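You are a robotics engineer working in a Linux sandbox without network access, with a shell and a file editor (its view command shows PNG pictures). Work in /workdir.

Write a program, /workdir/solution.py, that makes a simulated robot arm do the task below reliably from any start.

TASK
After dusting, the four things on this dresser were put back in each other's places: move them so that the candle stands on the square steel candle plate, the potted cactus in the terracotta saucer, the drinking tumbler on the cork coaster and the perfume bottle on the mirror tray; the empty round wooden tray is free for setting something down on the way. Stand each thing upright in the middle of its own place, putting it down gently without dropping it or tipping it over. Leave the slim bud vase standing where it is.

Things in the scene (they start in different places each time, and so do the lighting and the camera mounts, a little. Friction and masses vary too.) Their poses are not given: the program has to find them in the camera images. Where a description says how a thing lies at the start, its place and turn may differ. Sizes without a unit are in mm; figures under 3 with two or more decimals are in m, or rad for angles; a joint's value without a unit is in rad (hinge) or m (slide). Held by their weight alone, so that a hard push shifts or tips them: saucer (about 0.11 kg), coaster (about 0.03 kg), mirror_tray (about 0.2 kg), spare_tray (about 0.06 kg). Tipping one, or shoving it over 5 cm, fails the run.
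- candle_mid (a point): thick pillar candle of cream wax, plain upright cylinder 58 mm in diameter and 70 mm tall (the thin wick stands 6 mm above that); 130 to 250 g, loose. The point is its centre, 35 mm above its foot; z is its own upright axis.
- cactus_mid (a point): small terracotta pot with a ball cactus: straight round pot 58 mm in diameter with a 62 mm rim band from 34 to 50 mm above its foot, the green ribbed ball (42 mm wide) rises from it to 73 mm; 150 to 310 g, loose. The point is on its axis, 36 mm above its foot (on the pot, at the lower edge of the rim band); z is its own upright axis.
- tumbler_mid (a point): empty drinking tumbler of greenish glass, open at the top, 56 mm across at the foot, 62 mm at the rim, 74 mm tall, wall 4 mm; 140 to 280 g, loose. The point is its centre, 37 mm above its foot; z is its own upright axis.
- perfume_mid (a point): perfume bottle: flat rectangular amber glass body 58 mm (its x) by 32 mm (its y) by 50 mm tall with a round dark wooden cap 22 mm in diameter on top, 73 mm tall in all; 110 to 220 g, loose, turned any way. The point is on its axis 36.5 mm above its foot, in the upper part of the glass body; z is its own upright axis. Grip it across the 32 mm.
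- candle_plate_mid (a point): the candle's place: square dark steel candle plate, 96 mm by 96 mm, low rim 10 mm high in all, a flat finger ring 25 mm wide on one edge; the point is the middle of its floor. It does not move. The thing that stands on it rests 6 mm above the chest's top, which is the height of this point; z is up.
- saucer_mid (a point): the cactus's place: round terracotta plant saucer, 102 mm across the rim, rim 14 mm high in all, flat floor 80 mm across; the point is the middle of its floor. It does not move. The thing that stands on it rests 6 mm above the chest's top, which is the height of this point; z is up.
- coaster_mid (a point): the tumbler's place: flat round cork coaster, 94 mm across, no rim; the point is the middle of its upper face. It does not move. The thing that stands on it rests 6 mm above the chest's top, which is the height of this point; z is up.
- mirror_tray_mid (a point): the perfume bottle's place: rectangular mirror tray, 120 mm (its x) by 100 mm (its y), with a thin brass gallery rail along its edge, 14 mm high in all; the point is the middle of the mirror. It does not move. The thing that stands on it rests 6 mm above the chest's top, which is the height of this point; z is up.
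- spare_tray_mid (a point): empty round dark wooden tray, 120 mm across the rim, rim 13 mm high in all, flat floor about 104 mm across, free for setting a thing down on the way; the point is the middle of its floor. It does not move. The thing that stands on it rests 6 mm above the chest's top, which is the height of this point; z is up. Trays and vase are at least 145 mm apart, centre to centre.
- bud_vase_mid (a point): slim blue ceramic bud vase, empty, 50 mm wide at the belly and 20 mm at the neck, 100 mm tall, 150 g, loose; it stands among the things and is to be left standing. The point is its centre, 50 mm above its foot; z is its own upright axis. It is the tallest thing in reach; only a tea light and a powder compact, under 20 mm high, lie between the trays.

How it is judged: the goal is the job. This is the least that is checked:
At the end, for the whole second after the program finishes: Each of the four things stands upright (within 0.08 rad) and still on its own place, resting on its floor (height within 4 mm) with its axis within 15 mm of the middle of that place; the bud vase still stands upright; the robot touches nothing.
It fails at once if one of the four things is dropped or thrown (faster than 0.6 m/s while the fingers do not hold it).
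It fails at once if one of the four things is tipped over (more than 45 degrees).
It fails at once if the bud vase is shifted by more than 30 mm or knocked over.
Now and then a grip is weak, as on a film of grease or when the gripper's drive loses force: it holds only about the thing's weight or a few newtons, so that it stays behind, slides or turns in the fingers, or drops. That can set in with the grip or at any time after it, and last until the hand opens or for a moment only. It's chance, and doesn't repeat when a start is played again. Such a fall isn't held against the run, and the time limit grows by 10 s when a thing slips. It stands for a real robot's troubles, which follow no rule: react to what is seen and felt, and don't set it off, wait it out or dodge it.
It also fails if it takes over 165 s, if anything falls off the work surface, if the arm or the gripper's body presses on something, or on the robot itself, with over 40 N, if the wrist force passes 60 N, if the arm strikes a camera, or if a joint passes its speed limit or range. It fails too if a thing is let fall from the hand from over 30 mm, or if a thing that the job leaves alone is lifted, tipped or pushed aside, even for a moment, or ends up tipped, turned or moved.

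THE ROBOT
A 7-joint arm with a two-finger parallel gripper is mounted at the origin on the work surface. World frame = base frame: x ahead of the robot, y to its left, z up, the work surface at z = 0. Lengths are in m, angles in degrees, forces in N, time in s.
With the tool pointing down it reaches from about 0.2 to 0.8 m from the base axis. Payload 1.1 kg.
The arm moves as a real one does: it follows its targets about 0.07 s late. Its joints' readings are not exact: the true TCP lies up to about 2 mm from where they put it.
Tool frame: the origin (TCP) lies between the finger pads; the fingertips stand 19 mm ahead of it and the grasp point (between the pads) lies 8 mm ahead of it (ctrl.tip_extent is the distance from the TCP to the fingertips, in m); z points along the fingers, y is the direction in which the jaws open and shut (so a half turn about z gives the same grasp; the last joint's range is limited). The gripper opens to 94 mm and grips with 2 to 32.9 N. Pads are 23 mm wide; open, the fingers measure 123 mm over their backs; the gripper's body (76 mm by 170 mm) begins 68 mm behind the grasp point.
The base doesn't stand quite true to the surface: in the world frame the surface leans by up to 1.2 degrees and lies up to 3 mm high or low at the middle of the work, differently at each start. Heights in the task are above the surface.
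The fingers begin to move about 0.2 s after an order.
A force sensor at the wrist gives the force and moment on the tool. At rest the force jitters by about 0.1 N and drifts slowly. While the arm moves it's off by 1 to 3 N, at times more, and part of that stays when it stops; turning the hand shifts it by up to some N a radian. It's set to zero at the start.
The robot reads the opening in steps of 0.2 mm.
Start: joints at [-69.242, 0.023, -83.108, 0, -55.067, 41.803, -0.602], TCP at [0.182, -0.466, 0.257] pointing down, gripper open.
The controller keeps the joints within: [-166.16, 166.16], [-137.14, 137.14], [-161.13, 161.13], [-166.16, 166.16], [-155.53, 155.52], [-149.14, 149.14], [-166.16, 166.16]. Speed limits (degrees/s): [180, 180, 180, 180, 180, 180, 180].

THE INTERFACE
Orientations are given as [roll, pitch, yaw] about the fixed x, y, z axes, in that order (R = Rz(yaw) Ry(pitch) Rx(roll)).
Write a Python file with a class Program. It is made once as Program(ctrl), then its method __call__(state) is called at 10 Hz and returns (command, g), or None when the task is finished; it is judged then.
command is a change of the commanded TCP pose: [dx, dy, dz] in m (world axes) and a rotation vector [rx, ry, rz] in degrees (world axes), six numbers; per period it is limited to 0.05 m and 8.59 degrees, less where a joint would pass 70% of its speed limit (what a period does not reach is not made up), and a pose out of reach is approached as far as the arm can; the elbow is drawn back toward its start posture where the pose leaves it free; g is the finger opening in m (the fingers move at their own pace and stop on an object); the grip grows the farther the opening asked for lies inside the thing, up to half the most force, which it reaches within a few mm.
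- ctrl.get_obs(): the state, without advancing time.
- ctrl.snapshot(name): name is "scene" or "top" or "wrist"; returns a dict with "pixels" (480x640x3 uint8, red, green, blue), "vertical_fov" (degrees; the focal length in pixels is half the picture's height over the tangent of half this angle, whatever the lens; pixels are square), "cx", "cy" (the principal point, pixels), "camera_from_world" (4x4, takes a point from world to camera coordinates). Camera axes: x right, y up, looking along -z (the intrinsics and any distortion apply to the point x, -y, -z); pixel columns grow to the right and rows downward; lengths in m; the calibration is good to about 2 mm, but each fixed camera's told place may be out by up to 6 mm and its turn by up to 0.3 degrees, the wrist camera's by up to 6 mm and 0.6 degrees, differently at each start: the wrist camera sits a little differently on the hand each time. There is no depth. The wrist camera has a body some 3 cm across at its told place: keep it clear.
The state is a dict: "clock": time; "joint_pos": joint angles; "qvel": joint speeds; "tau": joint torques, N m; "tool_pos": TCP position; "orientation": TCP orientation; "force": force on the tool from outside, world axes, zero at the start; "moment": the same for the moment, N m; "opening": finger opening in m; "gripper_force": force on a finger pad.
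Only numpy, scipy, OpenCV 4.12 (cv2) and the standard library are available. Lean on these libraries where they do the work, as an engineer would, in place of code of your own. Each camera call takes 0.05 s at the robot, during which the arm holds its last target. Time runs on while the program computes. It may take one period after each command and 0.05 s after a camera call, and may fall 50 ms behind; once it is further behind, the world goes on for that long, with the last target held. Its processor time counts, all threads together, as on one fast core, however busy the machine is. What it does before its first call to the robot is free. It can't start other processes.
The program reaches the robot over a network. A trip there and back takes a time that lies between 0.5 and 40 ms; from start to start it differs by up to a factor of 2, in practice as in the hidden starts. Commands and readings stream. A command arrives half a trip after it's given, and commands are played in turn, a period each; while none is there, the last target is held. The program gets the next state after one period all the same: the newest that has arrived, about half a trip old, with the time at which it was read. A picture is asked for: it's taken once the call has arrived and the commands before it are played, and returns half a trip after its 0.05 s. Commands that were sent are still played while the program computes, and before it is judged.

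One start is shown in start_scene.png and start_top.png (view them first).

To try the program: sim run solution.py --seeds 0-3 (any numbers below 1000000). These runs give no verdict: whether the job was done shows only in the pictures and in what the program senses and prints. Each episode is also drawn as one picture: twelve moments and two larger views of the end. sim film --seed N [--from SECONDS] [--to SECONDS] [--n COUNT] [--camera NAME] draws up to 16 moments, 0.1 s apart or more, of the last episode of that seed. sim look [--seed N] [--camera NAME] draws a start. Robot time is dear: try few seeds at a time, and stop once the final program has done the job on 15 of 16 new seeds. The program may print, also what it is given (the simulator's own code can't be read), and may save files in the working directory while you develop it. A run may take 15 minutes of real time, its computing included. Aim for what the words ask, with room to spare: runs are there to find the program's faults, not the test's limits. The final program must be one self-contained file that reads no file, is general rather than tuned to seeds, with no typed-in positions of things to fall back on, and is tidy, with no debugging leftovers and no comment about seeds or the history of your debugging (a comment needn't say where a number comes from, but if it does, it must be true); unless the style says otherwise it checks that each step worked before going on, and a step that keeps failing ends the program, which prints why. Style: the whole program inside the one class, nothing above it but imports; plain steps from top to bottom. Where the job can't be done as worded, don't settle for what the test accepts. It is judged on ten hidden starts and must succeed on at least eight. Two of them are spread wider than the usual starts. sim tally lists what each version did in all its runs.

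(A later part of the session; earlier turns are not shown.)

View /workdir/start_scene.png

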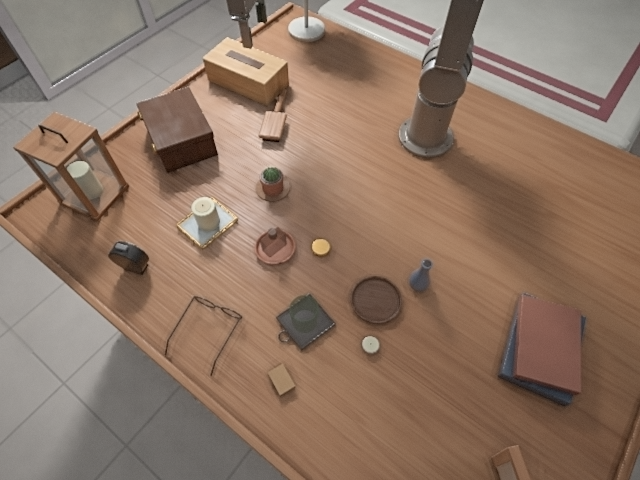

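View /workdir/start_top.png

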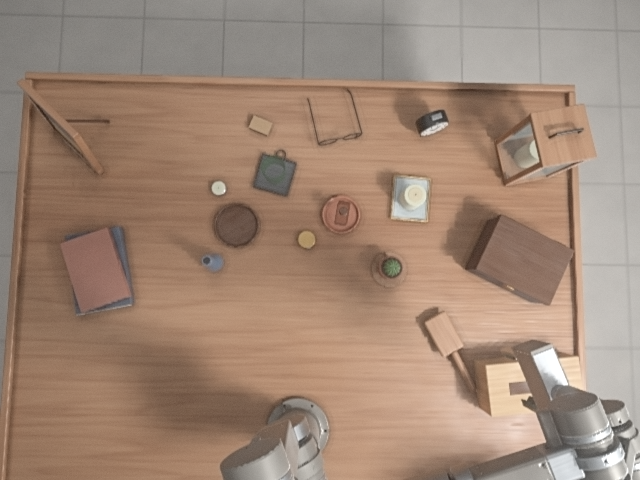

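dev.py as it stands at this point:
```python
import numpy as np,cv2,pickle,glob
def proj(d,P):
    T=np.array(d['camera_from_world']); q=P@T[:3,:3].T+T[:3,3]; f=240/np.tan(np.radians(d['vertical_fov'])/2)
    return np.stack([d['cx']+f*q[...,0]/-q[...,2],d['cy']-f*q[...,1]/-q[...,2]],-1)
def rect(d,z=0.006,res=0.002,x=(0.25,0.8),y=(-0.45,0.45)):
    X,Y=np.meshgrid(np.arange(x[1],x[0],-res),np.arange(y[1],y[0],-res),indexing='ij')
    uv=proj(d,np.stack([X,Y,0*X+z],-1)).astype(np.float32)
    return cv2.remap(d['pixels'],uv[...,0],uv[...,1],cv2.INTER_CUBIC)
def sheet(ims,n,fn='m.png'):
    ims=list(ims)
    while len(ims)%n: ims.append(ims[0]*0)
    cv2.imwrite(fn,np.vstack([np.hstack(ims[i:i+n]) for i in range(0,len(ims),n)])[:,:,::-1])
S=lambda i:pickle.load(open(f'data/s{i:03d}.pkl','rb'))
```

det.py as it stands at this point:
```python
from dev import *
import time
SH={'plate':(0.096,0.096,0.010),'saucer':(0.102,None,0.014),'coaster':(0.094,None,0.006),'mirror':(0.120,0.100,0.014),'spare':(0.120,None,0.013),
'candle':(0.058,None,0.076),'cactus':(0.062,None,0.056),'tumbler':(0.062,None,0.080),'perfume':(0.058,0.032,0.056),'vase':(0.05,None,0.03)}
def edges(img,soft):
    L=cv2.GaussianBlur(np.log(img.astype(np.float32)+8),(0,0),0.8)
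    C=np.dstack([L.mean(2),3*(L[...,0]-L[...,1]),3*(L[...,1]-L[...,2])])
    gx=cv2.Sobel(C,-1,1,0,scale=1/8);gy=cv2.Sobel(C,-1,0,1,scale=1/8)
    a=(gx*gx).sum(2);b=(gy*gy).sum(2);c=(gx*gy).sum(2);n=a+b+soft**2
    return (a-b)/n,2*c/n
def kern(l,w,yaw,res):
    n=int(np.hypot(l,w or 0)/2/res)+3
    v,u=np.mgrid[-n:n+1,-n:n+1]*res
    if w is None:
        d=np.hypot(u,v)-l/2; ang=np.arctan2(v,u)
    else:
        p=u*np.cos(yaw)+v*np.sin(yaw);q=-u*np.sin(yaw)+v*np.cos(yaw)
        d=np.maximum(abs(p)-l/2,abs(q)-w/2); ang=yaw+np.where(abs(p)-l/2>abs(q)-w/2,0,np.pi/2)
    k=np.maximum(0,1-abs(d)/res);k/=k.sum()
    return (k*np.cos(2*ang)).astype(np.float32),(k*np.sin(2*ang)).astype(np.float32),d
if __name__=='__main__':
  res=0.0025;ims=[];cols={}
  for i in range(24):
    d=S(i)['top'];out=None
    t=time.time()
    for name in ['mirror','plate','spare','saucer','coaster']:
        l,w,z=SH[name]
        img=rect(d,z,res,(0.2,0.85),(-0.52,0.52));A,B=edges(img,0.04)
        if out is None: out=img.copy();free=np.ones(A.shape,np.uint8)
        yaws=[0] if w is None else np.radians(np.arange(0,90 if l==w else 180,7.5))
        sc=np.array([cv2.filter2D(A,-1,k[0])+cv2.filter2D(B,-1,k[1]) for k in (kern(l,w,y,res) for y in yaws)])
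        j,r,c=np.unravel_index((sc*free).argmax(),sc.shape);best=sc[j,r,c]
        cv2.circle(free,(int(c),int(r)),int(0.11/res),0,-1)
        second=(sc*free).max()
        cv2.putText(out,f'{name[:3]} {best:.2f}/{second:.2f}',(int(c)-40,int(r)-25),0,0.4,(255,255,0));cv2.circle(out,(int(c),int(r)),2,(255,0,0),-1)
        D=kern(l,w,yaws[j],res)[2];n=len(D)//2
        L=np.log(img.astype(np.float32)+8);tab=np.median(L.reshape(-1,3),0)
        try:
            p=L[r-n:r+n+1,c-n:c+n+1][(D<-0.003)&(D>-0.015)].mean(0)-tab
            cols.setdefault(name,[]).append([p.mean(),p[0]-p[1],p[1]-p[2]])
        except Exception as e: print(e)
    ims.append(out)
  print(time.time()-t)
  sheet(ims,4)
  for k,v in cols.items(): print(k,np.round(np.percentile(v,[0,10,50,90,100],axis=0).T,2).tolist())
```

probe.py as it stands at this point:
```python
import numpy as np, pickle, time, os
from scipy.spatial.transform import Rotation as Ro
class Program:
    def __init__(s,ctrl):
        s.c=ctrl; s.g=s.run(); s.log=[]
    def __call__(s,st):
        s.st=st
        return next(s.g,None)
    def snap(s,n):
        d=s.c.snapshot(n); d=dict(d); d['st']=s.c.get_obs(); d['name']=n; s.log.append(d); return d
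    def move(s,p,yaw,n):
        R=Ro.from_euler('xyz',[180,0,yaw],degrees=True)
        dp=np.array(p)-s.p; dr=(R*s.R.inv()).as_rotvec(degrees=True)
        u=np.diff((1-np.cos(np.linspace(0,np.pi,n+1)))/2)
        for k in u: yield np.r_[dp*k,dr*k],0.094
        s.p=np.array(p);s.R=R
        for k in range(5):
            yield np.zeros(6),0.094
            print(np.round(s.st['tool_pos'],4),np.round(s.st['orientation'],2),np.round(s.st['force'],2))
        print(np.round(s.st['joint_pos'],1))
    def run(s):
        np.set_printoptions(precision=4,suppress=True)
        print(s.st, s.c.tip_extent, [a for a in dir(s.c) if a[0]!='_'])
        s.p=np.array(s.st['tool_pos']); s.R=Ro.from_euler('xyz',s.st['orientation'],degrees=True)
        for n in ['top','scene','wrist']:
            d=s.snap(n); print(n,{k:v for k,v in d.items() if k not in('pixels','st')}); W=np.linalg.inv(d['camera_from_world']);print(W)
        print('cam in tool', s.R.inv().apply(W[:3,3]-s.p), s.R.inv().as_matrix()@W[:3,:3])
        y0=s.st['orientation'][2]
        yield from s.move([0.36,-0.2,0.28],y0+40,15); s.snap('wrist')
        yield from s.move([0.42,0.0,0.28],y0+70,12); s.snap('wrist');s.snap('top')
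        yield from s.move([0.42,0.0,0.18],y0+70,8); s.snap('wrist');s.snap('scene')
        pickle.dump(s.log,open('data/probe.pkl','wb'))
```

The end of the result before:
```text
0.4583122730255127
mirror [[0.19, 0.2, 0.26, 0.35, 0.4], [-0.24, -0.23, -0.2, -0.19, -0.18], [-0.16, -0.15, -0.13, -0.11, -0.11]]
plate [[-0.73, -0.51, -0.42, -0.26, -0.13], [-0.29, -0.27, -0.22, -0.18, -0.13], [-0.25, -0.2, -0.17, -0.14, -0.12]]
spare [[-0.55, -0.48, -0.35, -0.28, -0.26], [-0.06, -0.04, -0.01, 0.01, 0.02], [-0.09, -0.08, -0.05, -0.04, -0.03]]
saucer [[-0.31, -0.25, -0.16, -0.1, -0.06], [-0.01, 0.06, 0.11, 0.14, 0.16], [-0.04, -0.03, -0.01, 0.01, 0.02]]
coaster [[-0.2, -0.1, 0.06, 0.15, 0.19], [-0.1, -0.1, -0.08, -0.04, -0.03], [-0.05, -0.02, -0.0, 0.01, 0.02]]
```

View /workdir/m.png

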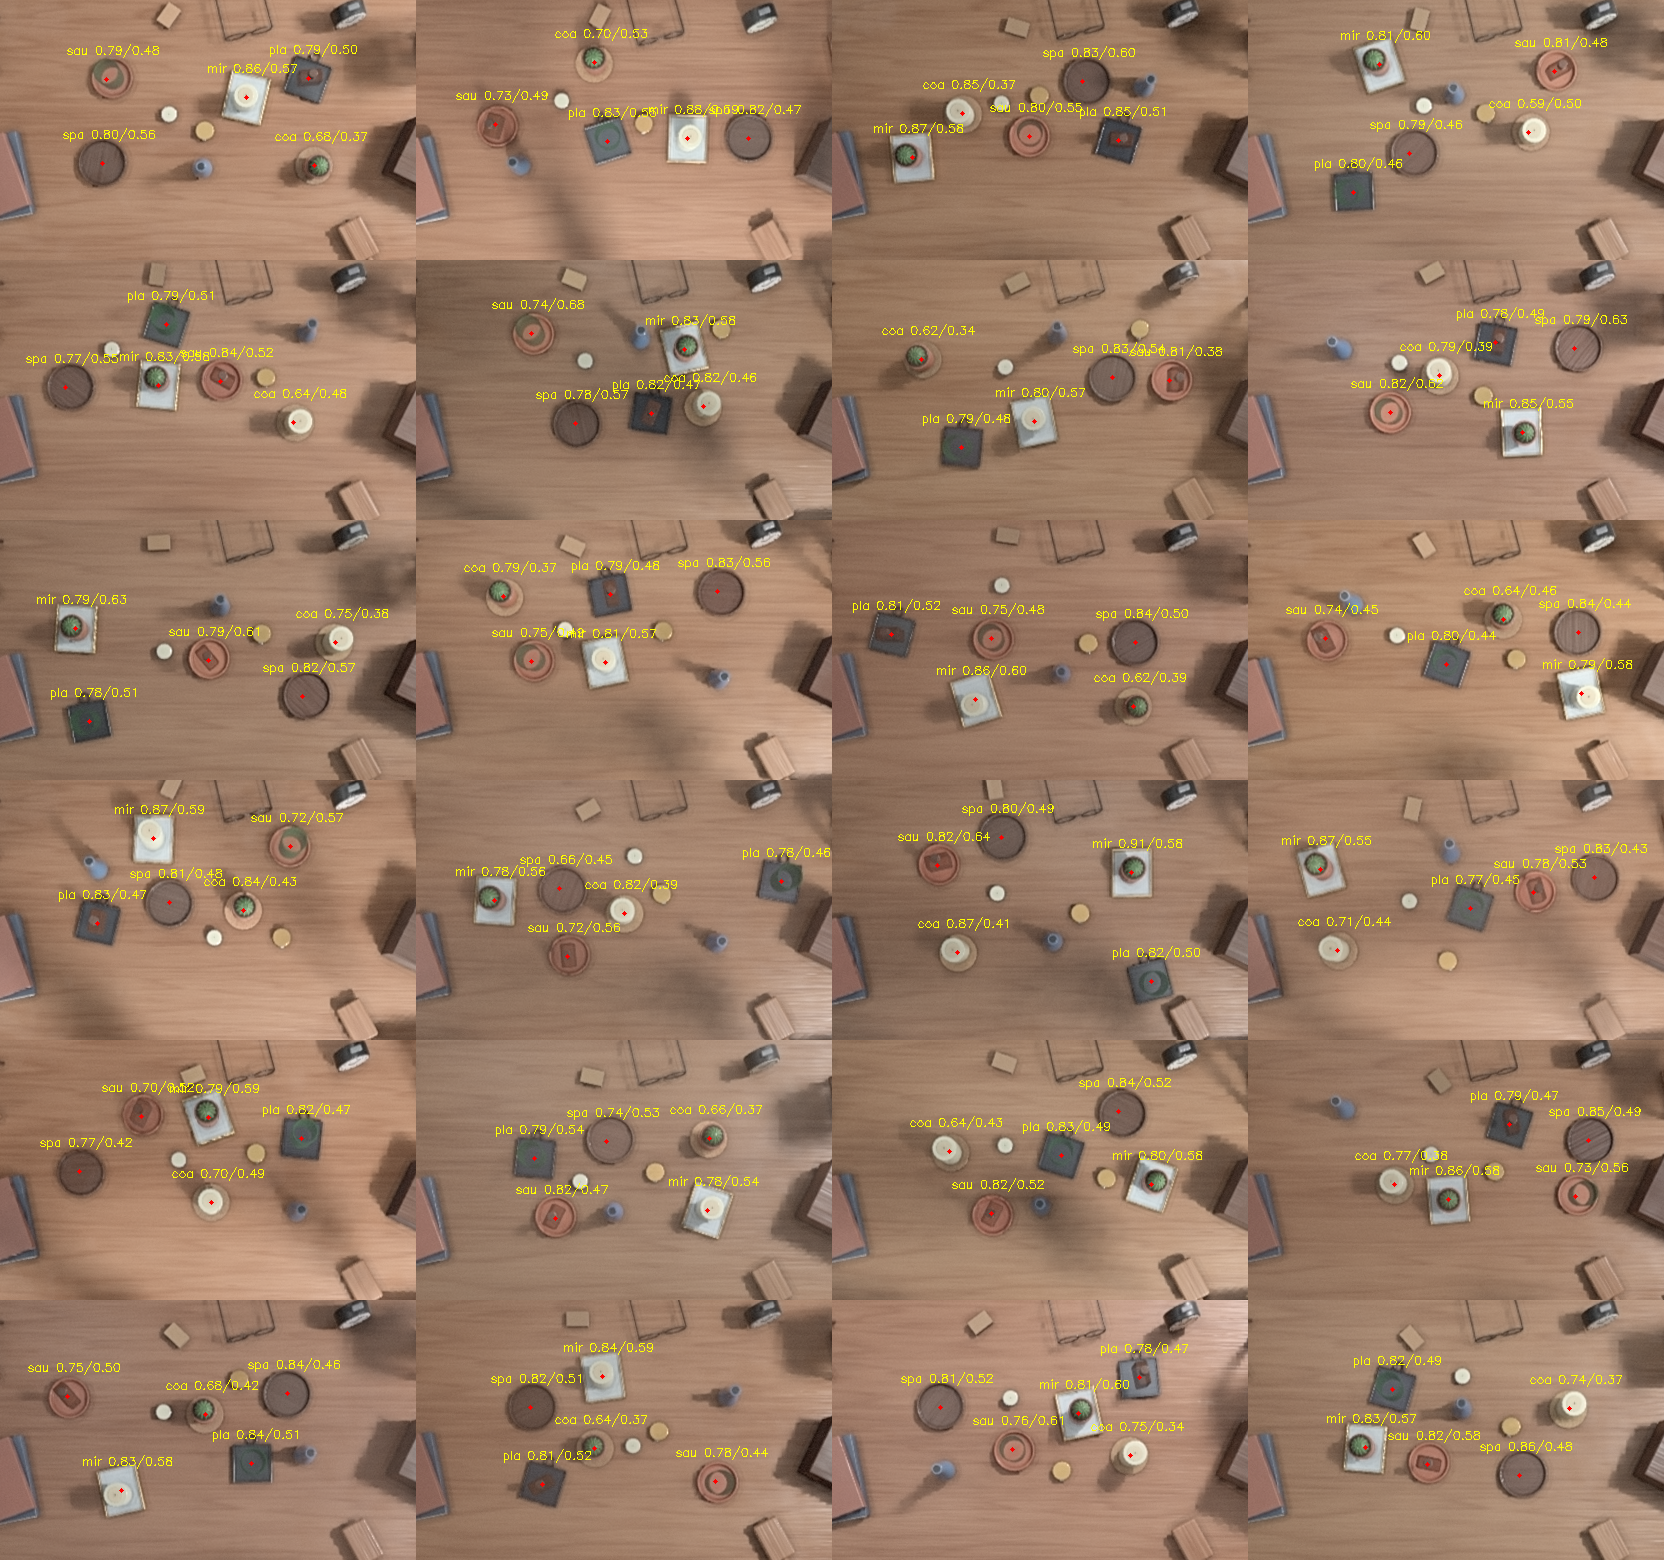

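```bash
cd /workdir; python3 - <<'E'
det=open('det.py').read().split("if __name__")[0].replace('from dev import *','')
dev=open('dev.py').read().split('def sheet')[0]
open('survey.py','w').write(dev+det+'''
from scipy.spatial.transform import Rotation as Ro
import hashlib
class Program:
    def __init__(s,ctrl):
        s.c=ctrl; s.gen=s.run(); s.log=[]; s.g=0.094
    def __call__(s,st):
        s.st=st
        return next(s.gen,None)
    def snap(s,n,**k):
        d=dict(s.c.snapshot(n)); d['st']=s.c.get_obs(); d['name']=n; d.update(k); s.log.append(d); return d
    def move(s,p,yaw,v=0.3,w=3):
        dp=np.array(p)-s.p; dy=yaw-s.yaw
        n=int(max(np.linalg.norm(dp)/v*15.7,abs(dy)/85*15.7,6))+1
        u=np.diff((1-np.cos(np.linspace(0,np.pi,n+1)))/2)
        for k in u: yield np.r_[dp*k,0,0,dy*k],s.g
        s.p=np.array(p);s.yaw=yaw
        for k in range(w): yield np.zeros(6),s.g
    def run(s):
        np.set_printoptions(precision=4,suppress=True)
        s.p=np.array(s.st['tool_pos']); s.yaw=s.st['orientation'][2]-180
        d=s.snap('top'); s.snap('scene'); res=0.0025;free=None;P={}
        h=hashlib.md5(d['camera_from_world'].tobytes()).hexdigest()[:6];print(h)
        for name in ['mirror','plate','spare','saucer','coaster']:
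            l,w,z=SH[name]
            img=rect(d,z,res,(0.2,0.85),(-0.52,0.52));A,B=edges(img,0.04)
            if free is None: free=np.ones(A.shape,np.uint8)
            yaws=[0] if w is None else np.radians(np.arange(0,90 if l==w else 180,7.5))
            sc=np.array([cv2.filter2D(A,-1,k[0])+cv2.filter2D(B,-1,k[1]) for k in (kern(l,w,y,res) for y in yaws)])
            j,r,c=np.unravel_index((sc*free).argmax(),sc.shape)
            cv2.circle(free,(int(c),int(r)),int(0.11/res),0,-1)
            P[name]=np.array([0.85-r*res,0.52-c*res])
        print(s.st['clock'])
        yield from s.move([0.3,-0.3,0.25],-45,w=0)
        for name in sorted(P,key=lambda n:P[n][1]):
            az=np.degrees(np.arctan2(P[name][1],P[name][0]))
            for t in ([-90,90,0] if name=='spare' else [0]):
                a=np.radians(az+t)
                yield from s.move([*(P[name]-0.072*np.array([np.cos(a),np.sin(a)])),0.15],az+t,w=4)
                s.snap('wrist',tray=name,xy=P[name],turn=t)
                print(name,t,s.st['clock'],s.st['tool_pos']-s.p,s.st['orientation'],s.st['force'],s.st['joint_pos'])
            if name=='spare':
                s.g=0.0
                yield from s.move([*P[name],0.045],az,w=4)
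                f0=s.st['force'][2]
                for k in range(60):
                    yield np.r_[0,0,-0.0007,0,0,0],s.g
                    s.p[2]-=0.0007
                    if s.st['force'][2]-f0>2.5: break
                print('touch',s.st['tool_pos'],s.p,s.st['force'][2]-f0); s.log[0]['touch']=s.st['tool_pos']
                for k in range(3):
                    yield np.zeros(6),s.g
                    print(s.st['tool_pos'],s.st['force'][2]-f0)
                s.g=0.094
                yield from s.move([*P[name],0.15],az,w=0)
        pickle.dump(s.log,open(f'data/w_{h}.pkl','wb'))
''')
E
sim run survey.py --seeds 0-5 | tee sv.log;python3 - <<'E'
import re,os
t=open('/workdir/sv.log').read()
for s,h in re.findall(r'seed (\d+): ran.*?printed:\s+(\w{6})',t,re.S): os.rename(f'/workdir/data/w_{h}.pkl',f'/workdir/data/w{int(s):03d}.pkl')
E
python3 -c "
from dev import *
sheet([d['pixels'][10:280,185:455] for i in range(6) for d in pickle.load(open(f'data/w{i:03d}.pkl','rb'))[2:]],7)"
```

View /workdir/m.png

```text
seed 0: ran (21.51 s, 0.45 s of it while the program computed)
  peaks (forces smoothed over 0.04 s; joint_speed as a share of its limit): {'wrist_N': 5.25, 'joint_speed': 0.57}
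  printed:
    b312a6
    0.0
    coaster 0 2.8667 [0.0003 0.0002 0.0012] [179.9949   0.0373 148.8425] [-0.8803 -0.2372 -0.0767] [ -31.8536   -7.3321 -102.6039    0.0056  -54.556    30.135    -0.6966]
    plate 0 4.525 [-0.0004 -0.0003 -0.0013] [179.9932  -0.1579 159.0843] [-0.9038  0.1397 -0.3216] [-21.4137  23.2459 -71.0726   0.0055 -44.1116  41.7278  -0.4984]
    mirror 0 5.7833 [0.0007 0.0004 0.0012] [179.996    0.0576 171.2165] [-1.1247 -0.7372 -0.0959] [ -9.3954   9.435  -86.4199   0.0047 -48.7493  35.3382  -0.6124]
    saucer 0 7.9417 [-0.0004  0.      0.0006] [ 179.9946   -0.0317 -158.6126] [-1.2255 -0.5037 -0.1823] [ 20.8792  23.0073 -71.1065   0.0051 -44.3906  41.5274  -0.5085]
    spare -90 9.9 [ 0.001  -0.0002  0.0009] [179.9694  -0.0094 120.8867] [-0.5171 -0.0637 -0.0021] [ 38.1969   5.9931 -90.0304   0.0054 -50.0058  33.9392  97.3096]
    spare 90 13.7667 [-0.0003 -0.0003  0.0007] [179.9759   0.0085 -59.0621] [-0.474  -2.3868  0.0299] [ 22.3725   5.8671 -90.1961   0.0048 -49.978   33.9839 -98.5659]
    spare 0 15.9333 [ 0.0009 -0.0005  0.001 ] [ 179.9938    0.0257 -149.1435] [-1.4967 -0.6687 -0.3144] [  30.1145   -6.5277 -101.9228    0.0066  -54.2993   30.28     -0.7426]
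    touch [0.4426 0.2647 0.0317] [0.4425 0.265  0.0303] 2.816256519726097
    [0.4426 0.2647 0.0316] 4.691818444013399
    [0.4426 0.2647 0.0316] 4.670812738944281
    [0.4426 0.2647 0.0316] 4.686747896392698
seed 1: ran (22.42 s, 0.46 s of it while the program computed)
  peaks (forces smoothed over 0.04 s; joint_speed as a share of its limit): {'wrist_N': 6.68, 'joint_speed': 0.56}
  printed:
    073f4a
    0.0
    spare -90 3.5833 [-0.0004 -0.0002  0.0012] [179.992   -0.0056  58.4539] [-0.6816  0.3006 -0.3738] [-25.1559  17.8696 -77.0971   0.0047 -45.9699  39.0548  96.3898]
    spare 90 7.45 [ 0.0009 -0.0007  0.0007] [-179.8966   -0.0094 -121.5261] [-0.2907  1.5094  0.2325] [-38.9759  18.0474 -76.942    0.0041 -45.9463  38.9606 -97.4502]
    spare 0 9.6083 [ 0.     -0.0011  0.0009] [179.9942  -0.0275 148.3969] [0.3171 0.8557 0.1828] [-32.2237   6.0105 -90.0041   0.0055 -50.0645  33.9485  -0.6212]
    touch [ 0.5052 -0.3103  0.0258] [ 0.505 -0.31   0.024] 4.765407062504881
    [ 0.5052 -0.3103  0.0258] 6.826302219379681
    [ 0.5052 -0.3103  0.0258] 6.7668398503513645
    [ 0.5052 -0.3104  0.0258] 6.769062846685185
    mirror 0 16.175 [0.0003 0.     0.0014] [179.995    0.0242 162.7346] [-0.0796  0.8099  0.0123] [-17.9693  -4.3093 -99.8474   0.0053 -53.8795  30.5582  -0.7044]
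    plate 0 17.6333 [0.0001 0.0001 0.0005] [ 179.9947   -0.0006 -175.048 ] [ 0.5872  1.0035 -0.2201] [   4.188    -9.2711 -104.3151    0.0053  -55.5262   29.4305   -0.7645]
    coaster 0 19.2 [-0.0003 -0.0006  0.0017] [ 179.9962    0.0396 -173.8912] [0.227  0.6858 0.1818] [  5.628   22.6321 -71.46     0.0042 -44.3749  41.4934  -0.481 ]
    saucer 0 21.0667 [-0.0003  0.0004  0.0008] [ 179.9934   -0.     -149.0528] [-0.0348  1.1962  0.3343] [ 30.3538  11.6357 -84.0999   0.0067 -48.0963  36.1682  -0.594 ]
seed 2: ran (22.31 s, 0.44 s of it while the program computed)
  peaks (forces smoothed over 0.04 s; joint_speed as a share of its limit): {'wrist_N': 4.55, 'joint_speed': 0.56}
  printed:
    b944c5
    0.0
    plate 0 3.2583 [-0.0009  0.0005  0.    ] [179.9937  -0.127  158.7371] [ 0.0658 -0.2901 -0.3422] [-21.9382  -3.1737 -99.0393   0.0048 -53.0172  31.2443  -0.6758]
    spare -90 5.225 [ 0.0002 -0.0007  0.    ] [-179.9759   -0.0028   80.7763] [-0.0543 -0.3473 -0.0405] [ -3.4638  28.2459 -64.7919   0.0052 -42.5106  44.4753  95.7596]
    spare 90 9.0917 [ 0.0007 -0.0003  0.001 ] [-179.9156   -0.0055  -99.1936] [-0.3165  0.0521 -0.0836] [-15.9406  28.2078 -64.7205   0.0045 -42.5547  44.4325 -96.7472]
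    spare 0 11.2583 [ 0.0003 -0.0011  0.0008] [179.9936  -0.0248 170.7304] [0.1002 0.1102 0.1503] [ -9.8348  16.0146 -79.2387   0.0062 -46.741   38.0305  -0.5657]
    touch [ 0.6476 -0.1053  0.0243] [ 0.6475 -0.105   0.0226] 4.043395660456371
    [ 0.6476 -0.1054  0.0243] 4.560941886316643
    [ 0.6476 -0.1053  0.0243] 4.536620682884628
    [ 0.6479 -0.1054  0.0243] 4.576702983302921
    saucer 0 18.3167 [ 0.     -0.0002  0.0014] [ 179.9949    0.0138 -176.8932] [0.5177 0.3626 0.3376] [   2.3654   -7.3025 -102.4728    0.0053  -55.208    29.6079   -0.7418]
    coaster 0 19.675 [-0.0005  0.0001  0.0006] [ 179.9955   -0.0333 -160.9874] [ 0.0047  0.0373 -0.1905] [ 18.4177   7.051  -88.9681   0.0042 -49.7038  34.3104  -0.5953]
    mirror 0 20.9417 [0.0003 0.0001 0.0008] [-179.9656    0.0149 -144.9424] [-0.3018  0.1526 -0.0847] [ 34.3657   0.4299 -95.5446  -0.0344 -51.9045  32.1057  -0.6884]
seed 3: ran (23.81 s, 0.47 s of it while the program computed)
  peaks (forces smoothed over 0.04 s; joint_speed as a share of its limit): {'wrist_N': 8.84, 'joint_speed': 0.51}
  printed:
    f0bb9a
    0.0
    saucer 0 3.875 [0.     0.0003 0.0003] [179.9941  -0.0484 160.021 ] [-0.4489 -0.122  -0.5211] [-20.4596  25.5337 -68.0986   0.0055 -43.4705  42.9456  -0.481 ]
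    coaster 0 5.2333 [ 0.0007 -0.0007  0.0005] [179.9944  -0.0142 160.8878] [-0.2273 -0.3745 -0.6863] [-19.7803  -0.7053 -96.658    0.0055 -52.3476  31.714   -0.6687]
    spare -90 7.4917 [-0.0006 -0.0003  0.0007] [-179.9786   -0.0022  104.1604] [-0.1055 -0.4531 -0.5725] [ 21.9796   0.4561 -95.5505   0.0051 -51.7641  32.2501  97.8186]
    spare 90 11.3583 [ 0.0001 -0.0002  0.0008] [-179.9983    0.0057  -75.8783] [-0.4801 -0.446  -0.5818] [  4.9669   0.5339 -95.4744   0.0059 -51.6548  32.3361 -99.1554]
    spare 0 13.5167 [ 0.0008 -0.0007  0.001 ] [ 179.9948    0.0241 -165.9516] [-0.3284 -0.257  -0.6922] [  13.2438  -12.2413 -106.7317    0.0056  -56.4208   29.0648   -0.8051]
    touch [0.4676 0.1172 0.0237] [0.4675 0.1175 0.0219] 7.127118973941281
    [0.4676 0.1172 0.0237] 9.17454367295932
    [0.4676 0.1172 0.0237] 9.069873167169376
    [0.4676 0.1172 0.0237] 9.141143590908458
    mirror 0 20.275 [-0.0004 -0.0006  0.0016] [ 179.9939    0.0014 -164.4698] [-0.6584  0.1039 -0.2352] [ 15.0767  25.4457 -68.0797   0.0061 -43.3409  43.1323  -0.4539]
    plate 0 22.4417 [ 0.0002 -0.      0.0006] [ 179.9948   -0.0143 -145.117 ] [-0.4131 -0.2112 -0.3435] [  34.0195  -17.6767 -110.9607    0.005   -58.8931   27.8372   -0.8637]
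seed 4: ran (21.69 s, 0.43 s of it while the program computed)
  peaks (forces smoothed over 0.04 s; joint_speed as a share of its limit): {'wrist_N': 4.27, 'joint_speed': 0.5}
  printed:
    d8674d
    0.0
    coaster 0 3.05 [0.0001 0.0002 0.001 ] [179.995    0.0115 154.5321] [ 0.4305  0.0278 -0.0629] [ -26.217   -10.4157 -105.2377    0.0052  -55.742    29.4247   -0.7495]
    saucer 0 4.5167 [-0.0002  0.0001  0.0001] [179.9933  -0.0678 176.8885] [ 0.9236 -0.1669 -0.0731] [ -3.769   -1.2269 -97.2491   0.0059 -52.1847  31.861   -0.6582]
    plate 0 5.975 [ 0.0004 -0.0001  0.0003] [ 179.9949   -0.0267 -171.3424] [ 0.9773  0.0517 -0.1487] [  8.1509  22.6625 -71.6008   0.0048 -44.2564  41.507   -0.507 ]
    mirror 0 7.2333 [ 0.0009 -0.0003  0.0014] [ 179.997     0.0801 -166.8929] [ 1.3883 -0.283   0.0044] [ 12.4057  -0.6206 -96.4947   0.004  -52.188   31.8578  -0.7018]
    spare -90 9.3917 [-0.0006 -0.0006  0.0009] [-179.969    -0.002   123.8945] [0.3497 0.004  0.2375] [ 39.8041  25.6665 -67.8664   0.0052 -43.4699  43.0277  95.9093]
    spare 90 13.25 [0.0003 0.     0.0006] [-179.9557   -0.0008  -56.1101] [1.1228 1.3032 0.3424] [ 26.9885  25.8055 -67.719    0.0045 -43.4446  42.9869 -96.9017]
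    spare 0 15.4167 [ 0.0009 -0.0007  0.0008] [ 179.9952   -0.0015 -146.1829] [1.2506 0.0081 0.4458] [ 33.2366  13.6663 -81.8543   0.0048 -47.5209  36.9601  -0.581 ]
    touch [0.5326 0.3572 0.0268] [0.5325 0.3575 0.0254] 3.0245542150212206
    [0.5326 0.3572 0.0268] 4.092713101504859
    [0.5326 0.3572 0.0268] 4.477285232844851
    [0.5326 0.3572 0.0268] 4.723587656767558
seed 5: ran (21.44 s, 0.47 s of it while the program computed)
  peaks (forces smoothed over 0.04 s; joint_speed as a share of its limit): {'wrist_N': 6.73, 'joint_speed': 0.62}
  printed:
    65c0e7
    0.0
    coaster 0 3.1917 [0.0002 0.0001 0.0012] [179.9942   0.0345 157.8846] [-0.0495 -0.6363  0.0932] [ -22.8045   -5.316  -100.8326    0.0063  -53.7847   30.6643   -0.6897]
    mirror 0 4.4583 [-0.0004 -0.0003 -0.0014] [179.9933  -0.176  166.5362] [-0.0198 -0.0948  0.3657] [-14.0156  14.3296 -81.4267   0.005  -46.9791  37.4407  -0.5523]
    plate 0 5.925 [ 0.0009 -0.0004  0.0019] [179.9967   0.1469 171.8188] [-0.1278 -0.8564  0.0412] [  -9.0081  -13.9774 -108.0004    0.0054  -57.2174   28.6128   -0.8272]
    spare -90 7.7917 [-0.0007 -0.0006  0.0005] [-179.9501    0.0023  105.4869] [ 0.0263 -0.2647  0.1626] [ 23.7075  -3.2496 -99.0663   0.0048 -52.9586  31.2744  98.2201]
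    spare 90 11.65 [ 0.0001 -0.0002  0.0008] [-179.9967    0.0054  -74.513 ] [ 0.8385 -0.8482  0.0378] [  5.8856  -3.1606 -98.952    0.0059 -52.8727  31.3336 -99.6021]
    spare 0 13.8083 [ 0.0008 -0.0007  0.001 ] [ 179.9939    0.0269 -164.5912] [ 0.2163 -0.9559 -0.2573] [  14.5613  -16.239  -109.8641    0.0065  -58.0157   28.3323   -0.8479]
    touch [0.4426 0.1222 0.0276] [0.4425 0.1225 0.0261] 4.297467321886714
    [0.4426 0.1222 0.0276] 5.689059546430918
    [0.4426 0.1222 0.0276] 5.730761362846824
    [0.4426 0.1222 0.0276] 5.792036220439247
    saucer 0 20.075 [-0.0004 -0.0006  0.0016] [ 179.9931   -0.0088 -160.8315] [-0.2113 -0.9765  0.2759] [ 18.6895  23.876  -70.0111   0.0068 -43.7656  42.3562  -0.4794]
seed 0 drawn, picture: /workdir/pics/film_31_0.png
seed 1 drawn, picture: /workdir/pics/film_31_1.png
seed 2 drawn, picture: /workdir/pics/film_31_2.png
seed 3 drawn, picture: /workdir/pics/film_31_3.png
seed 4 drawn, picture: /workdir/pics/film_31_4.png
seed 5 drawn, picture: /workdir/pics/film_31_5.png
6 run
```

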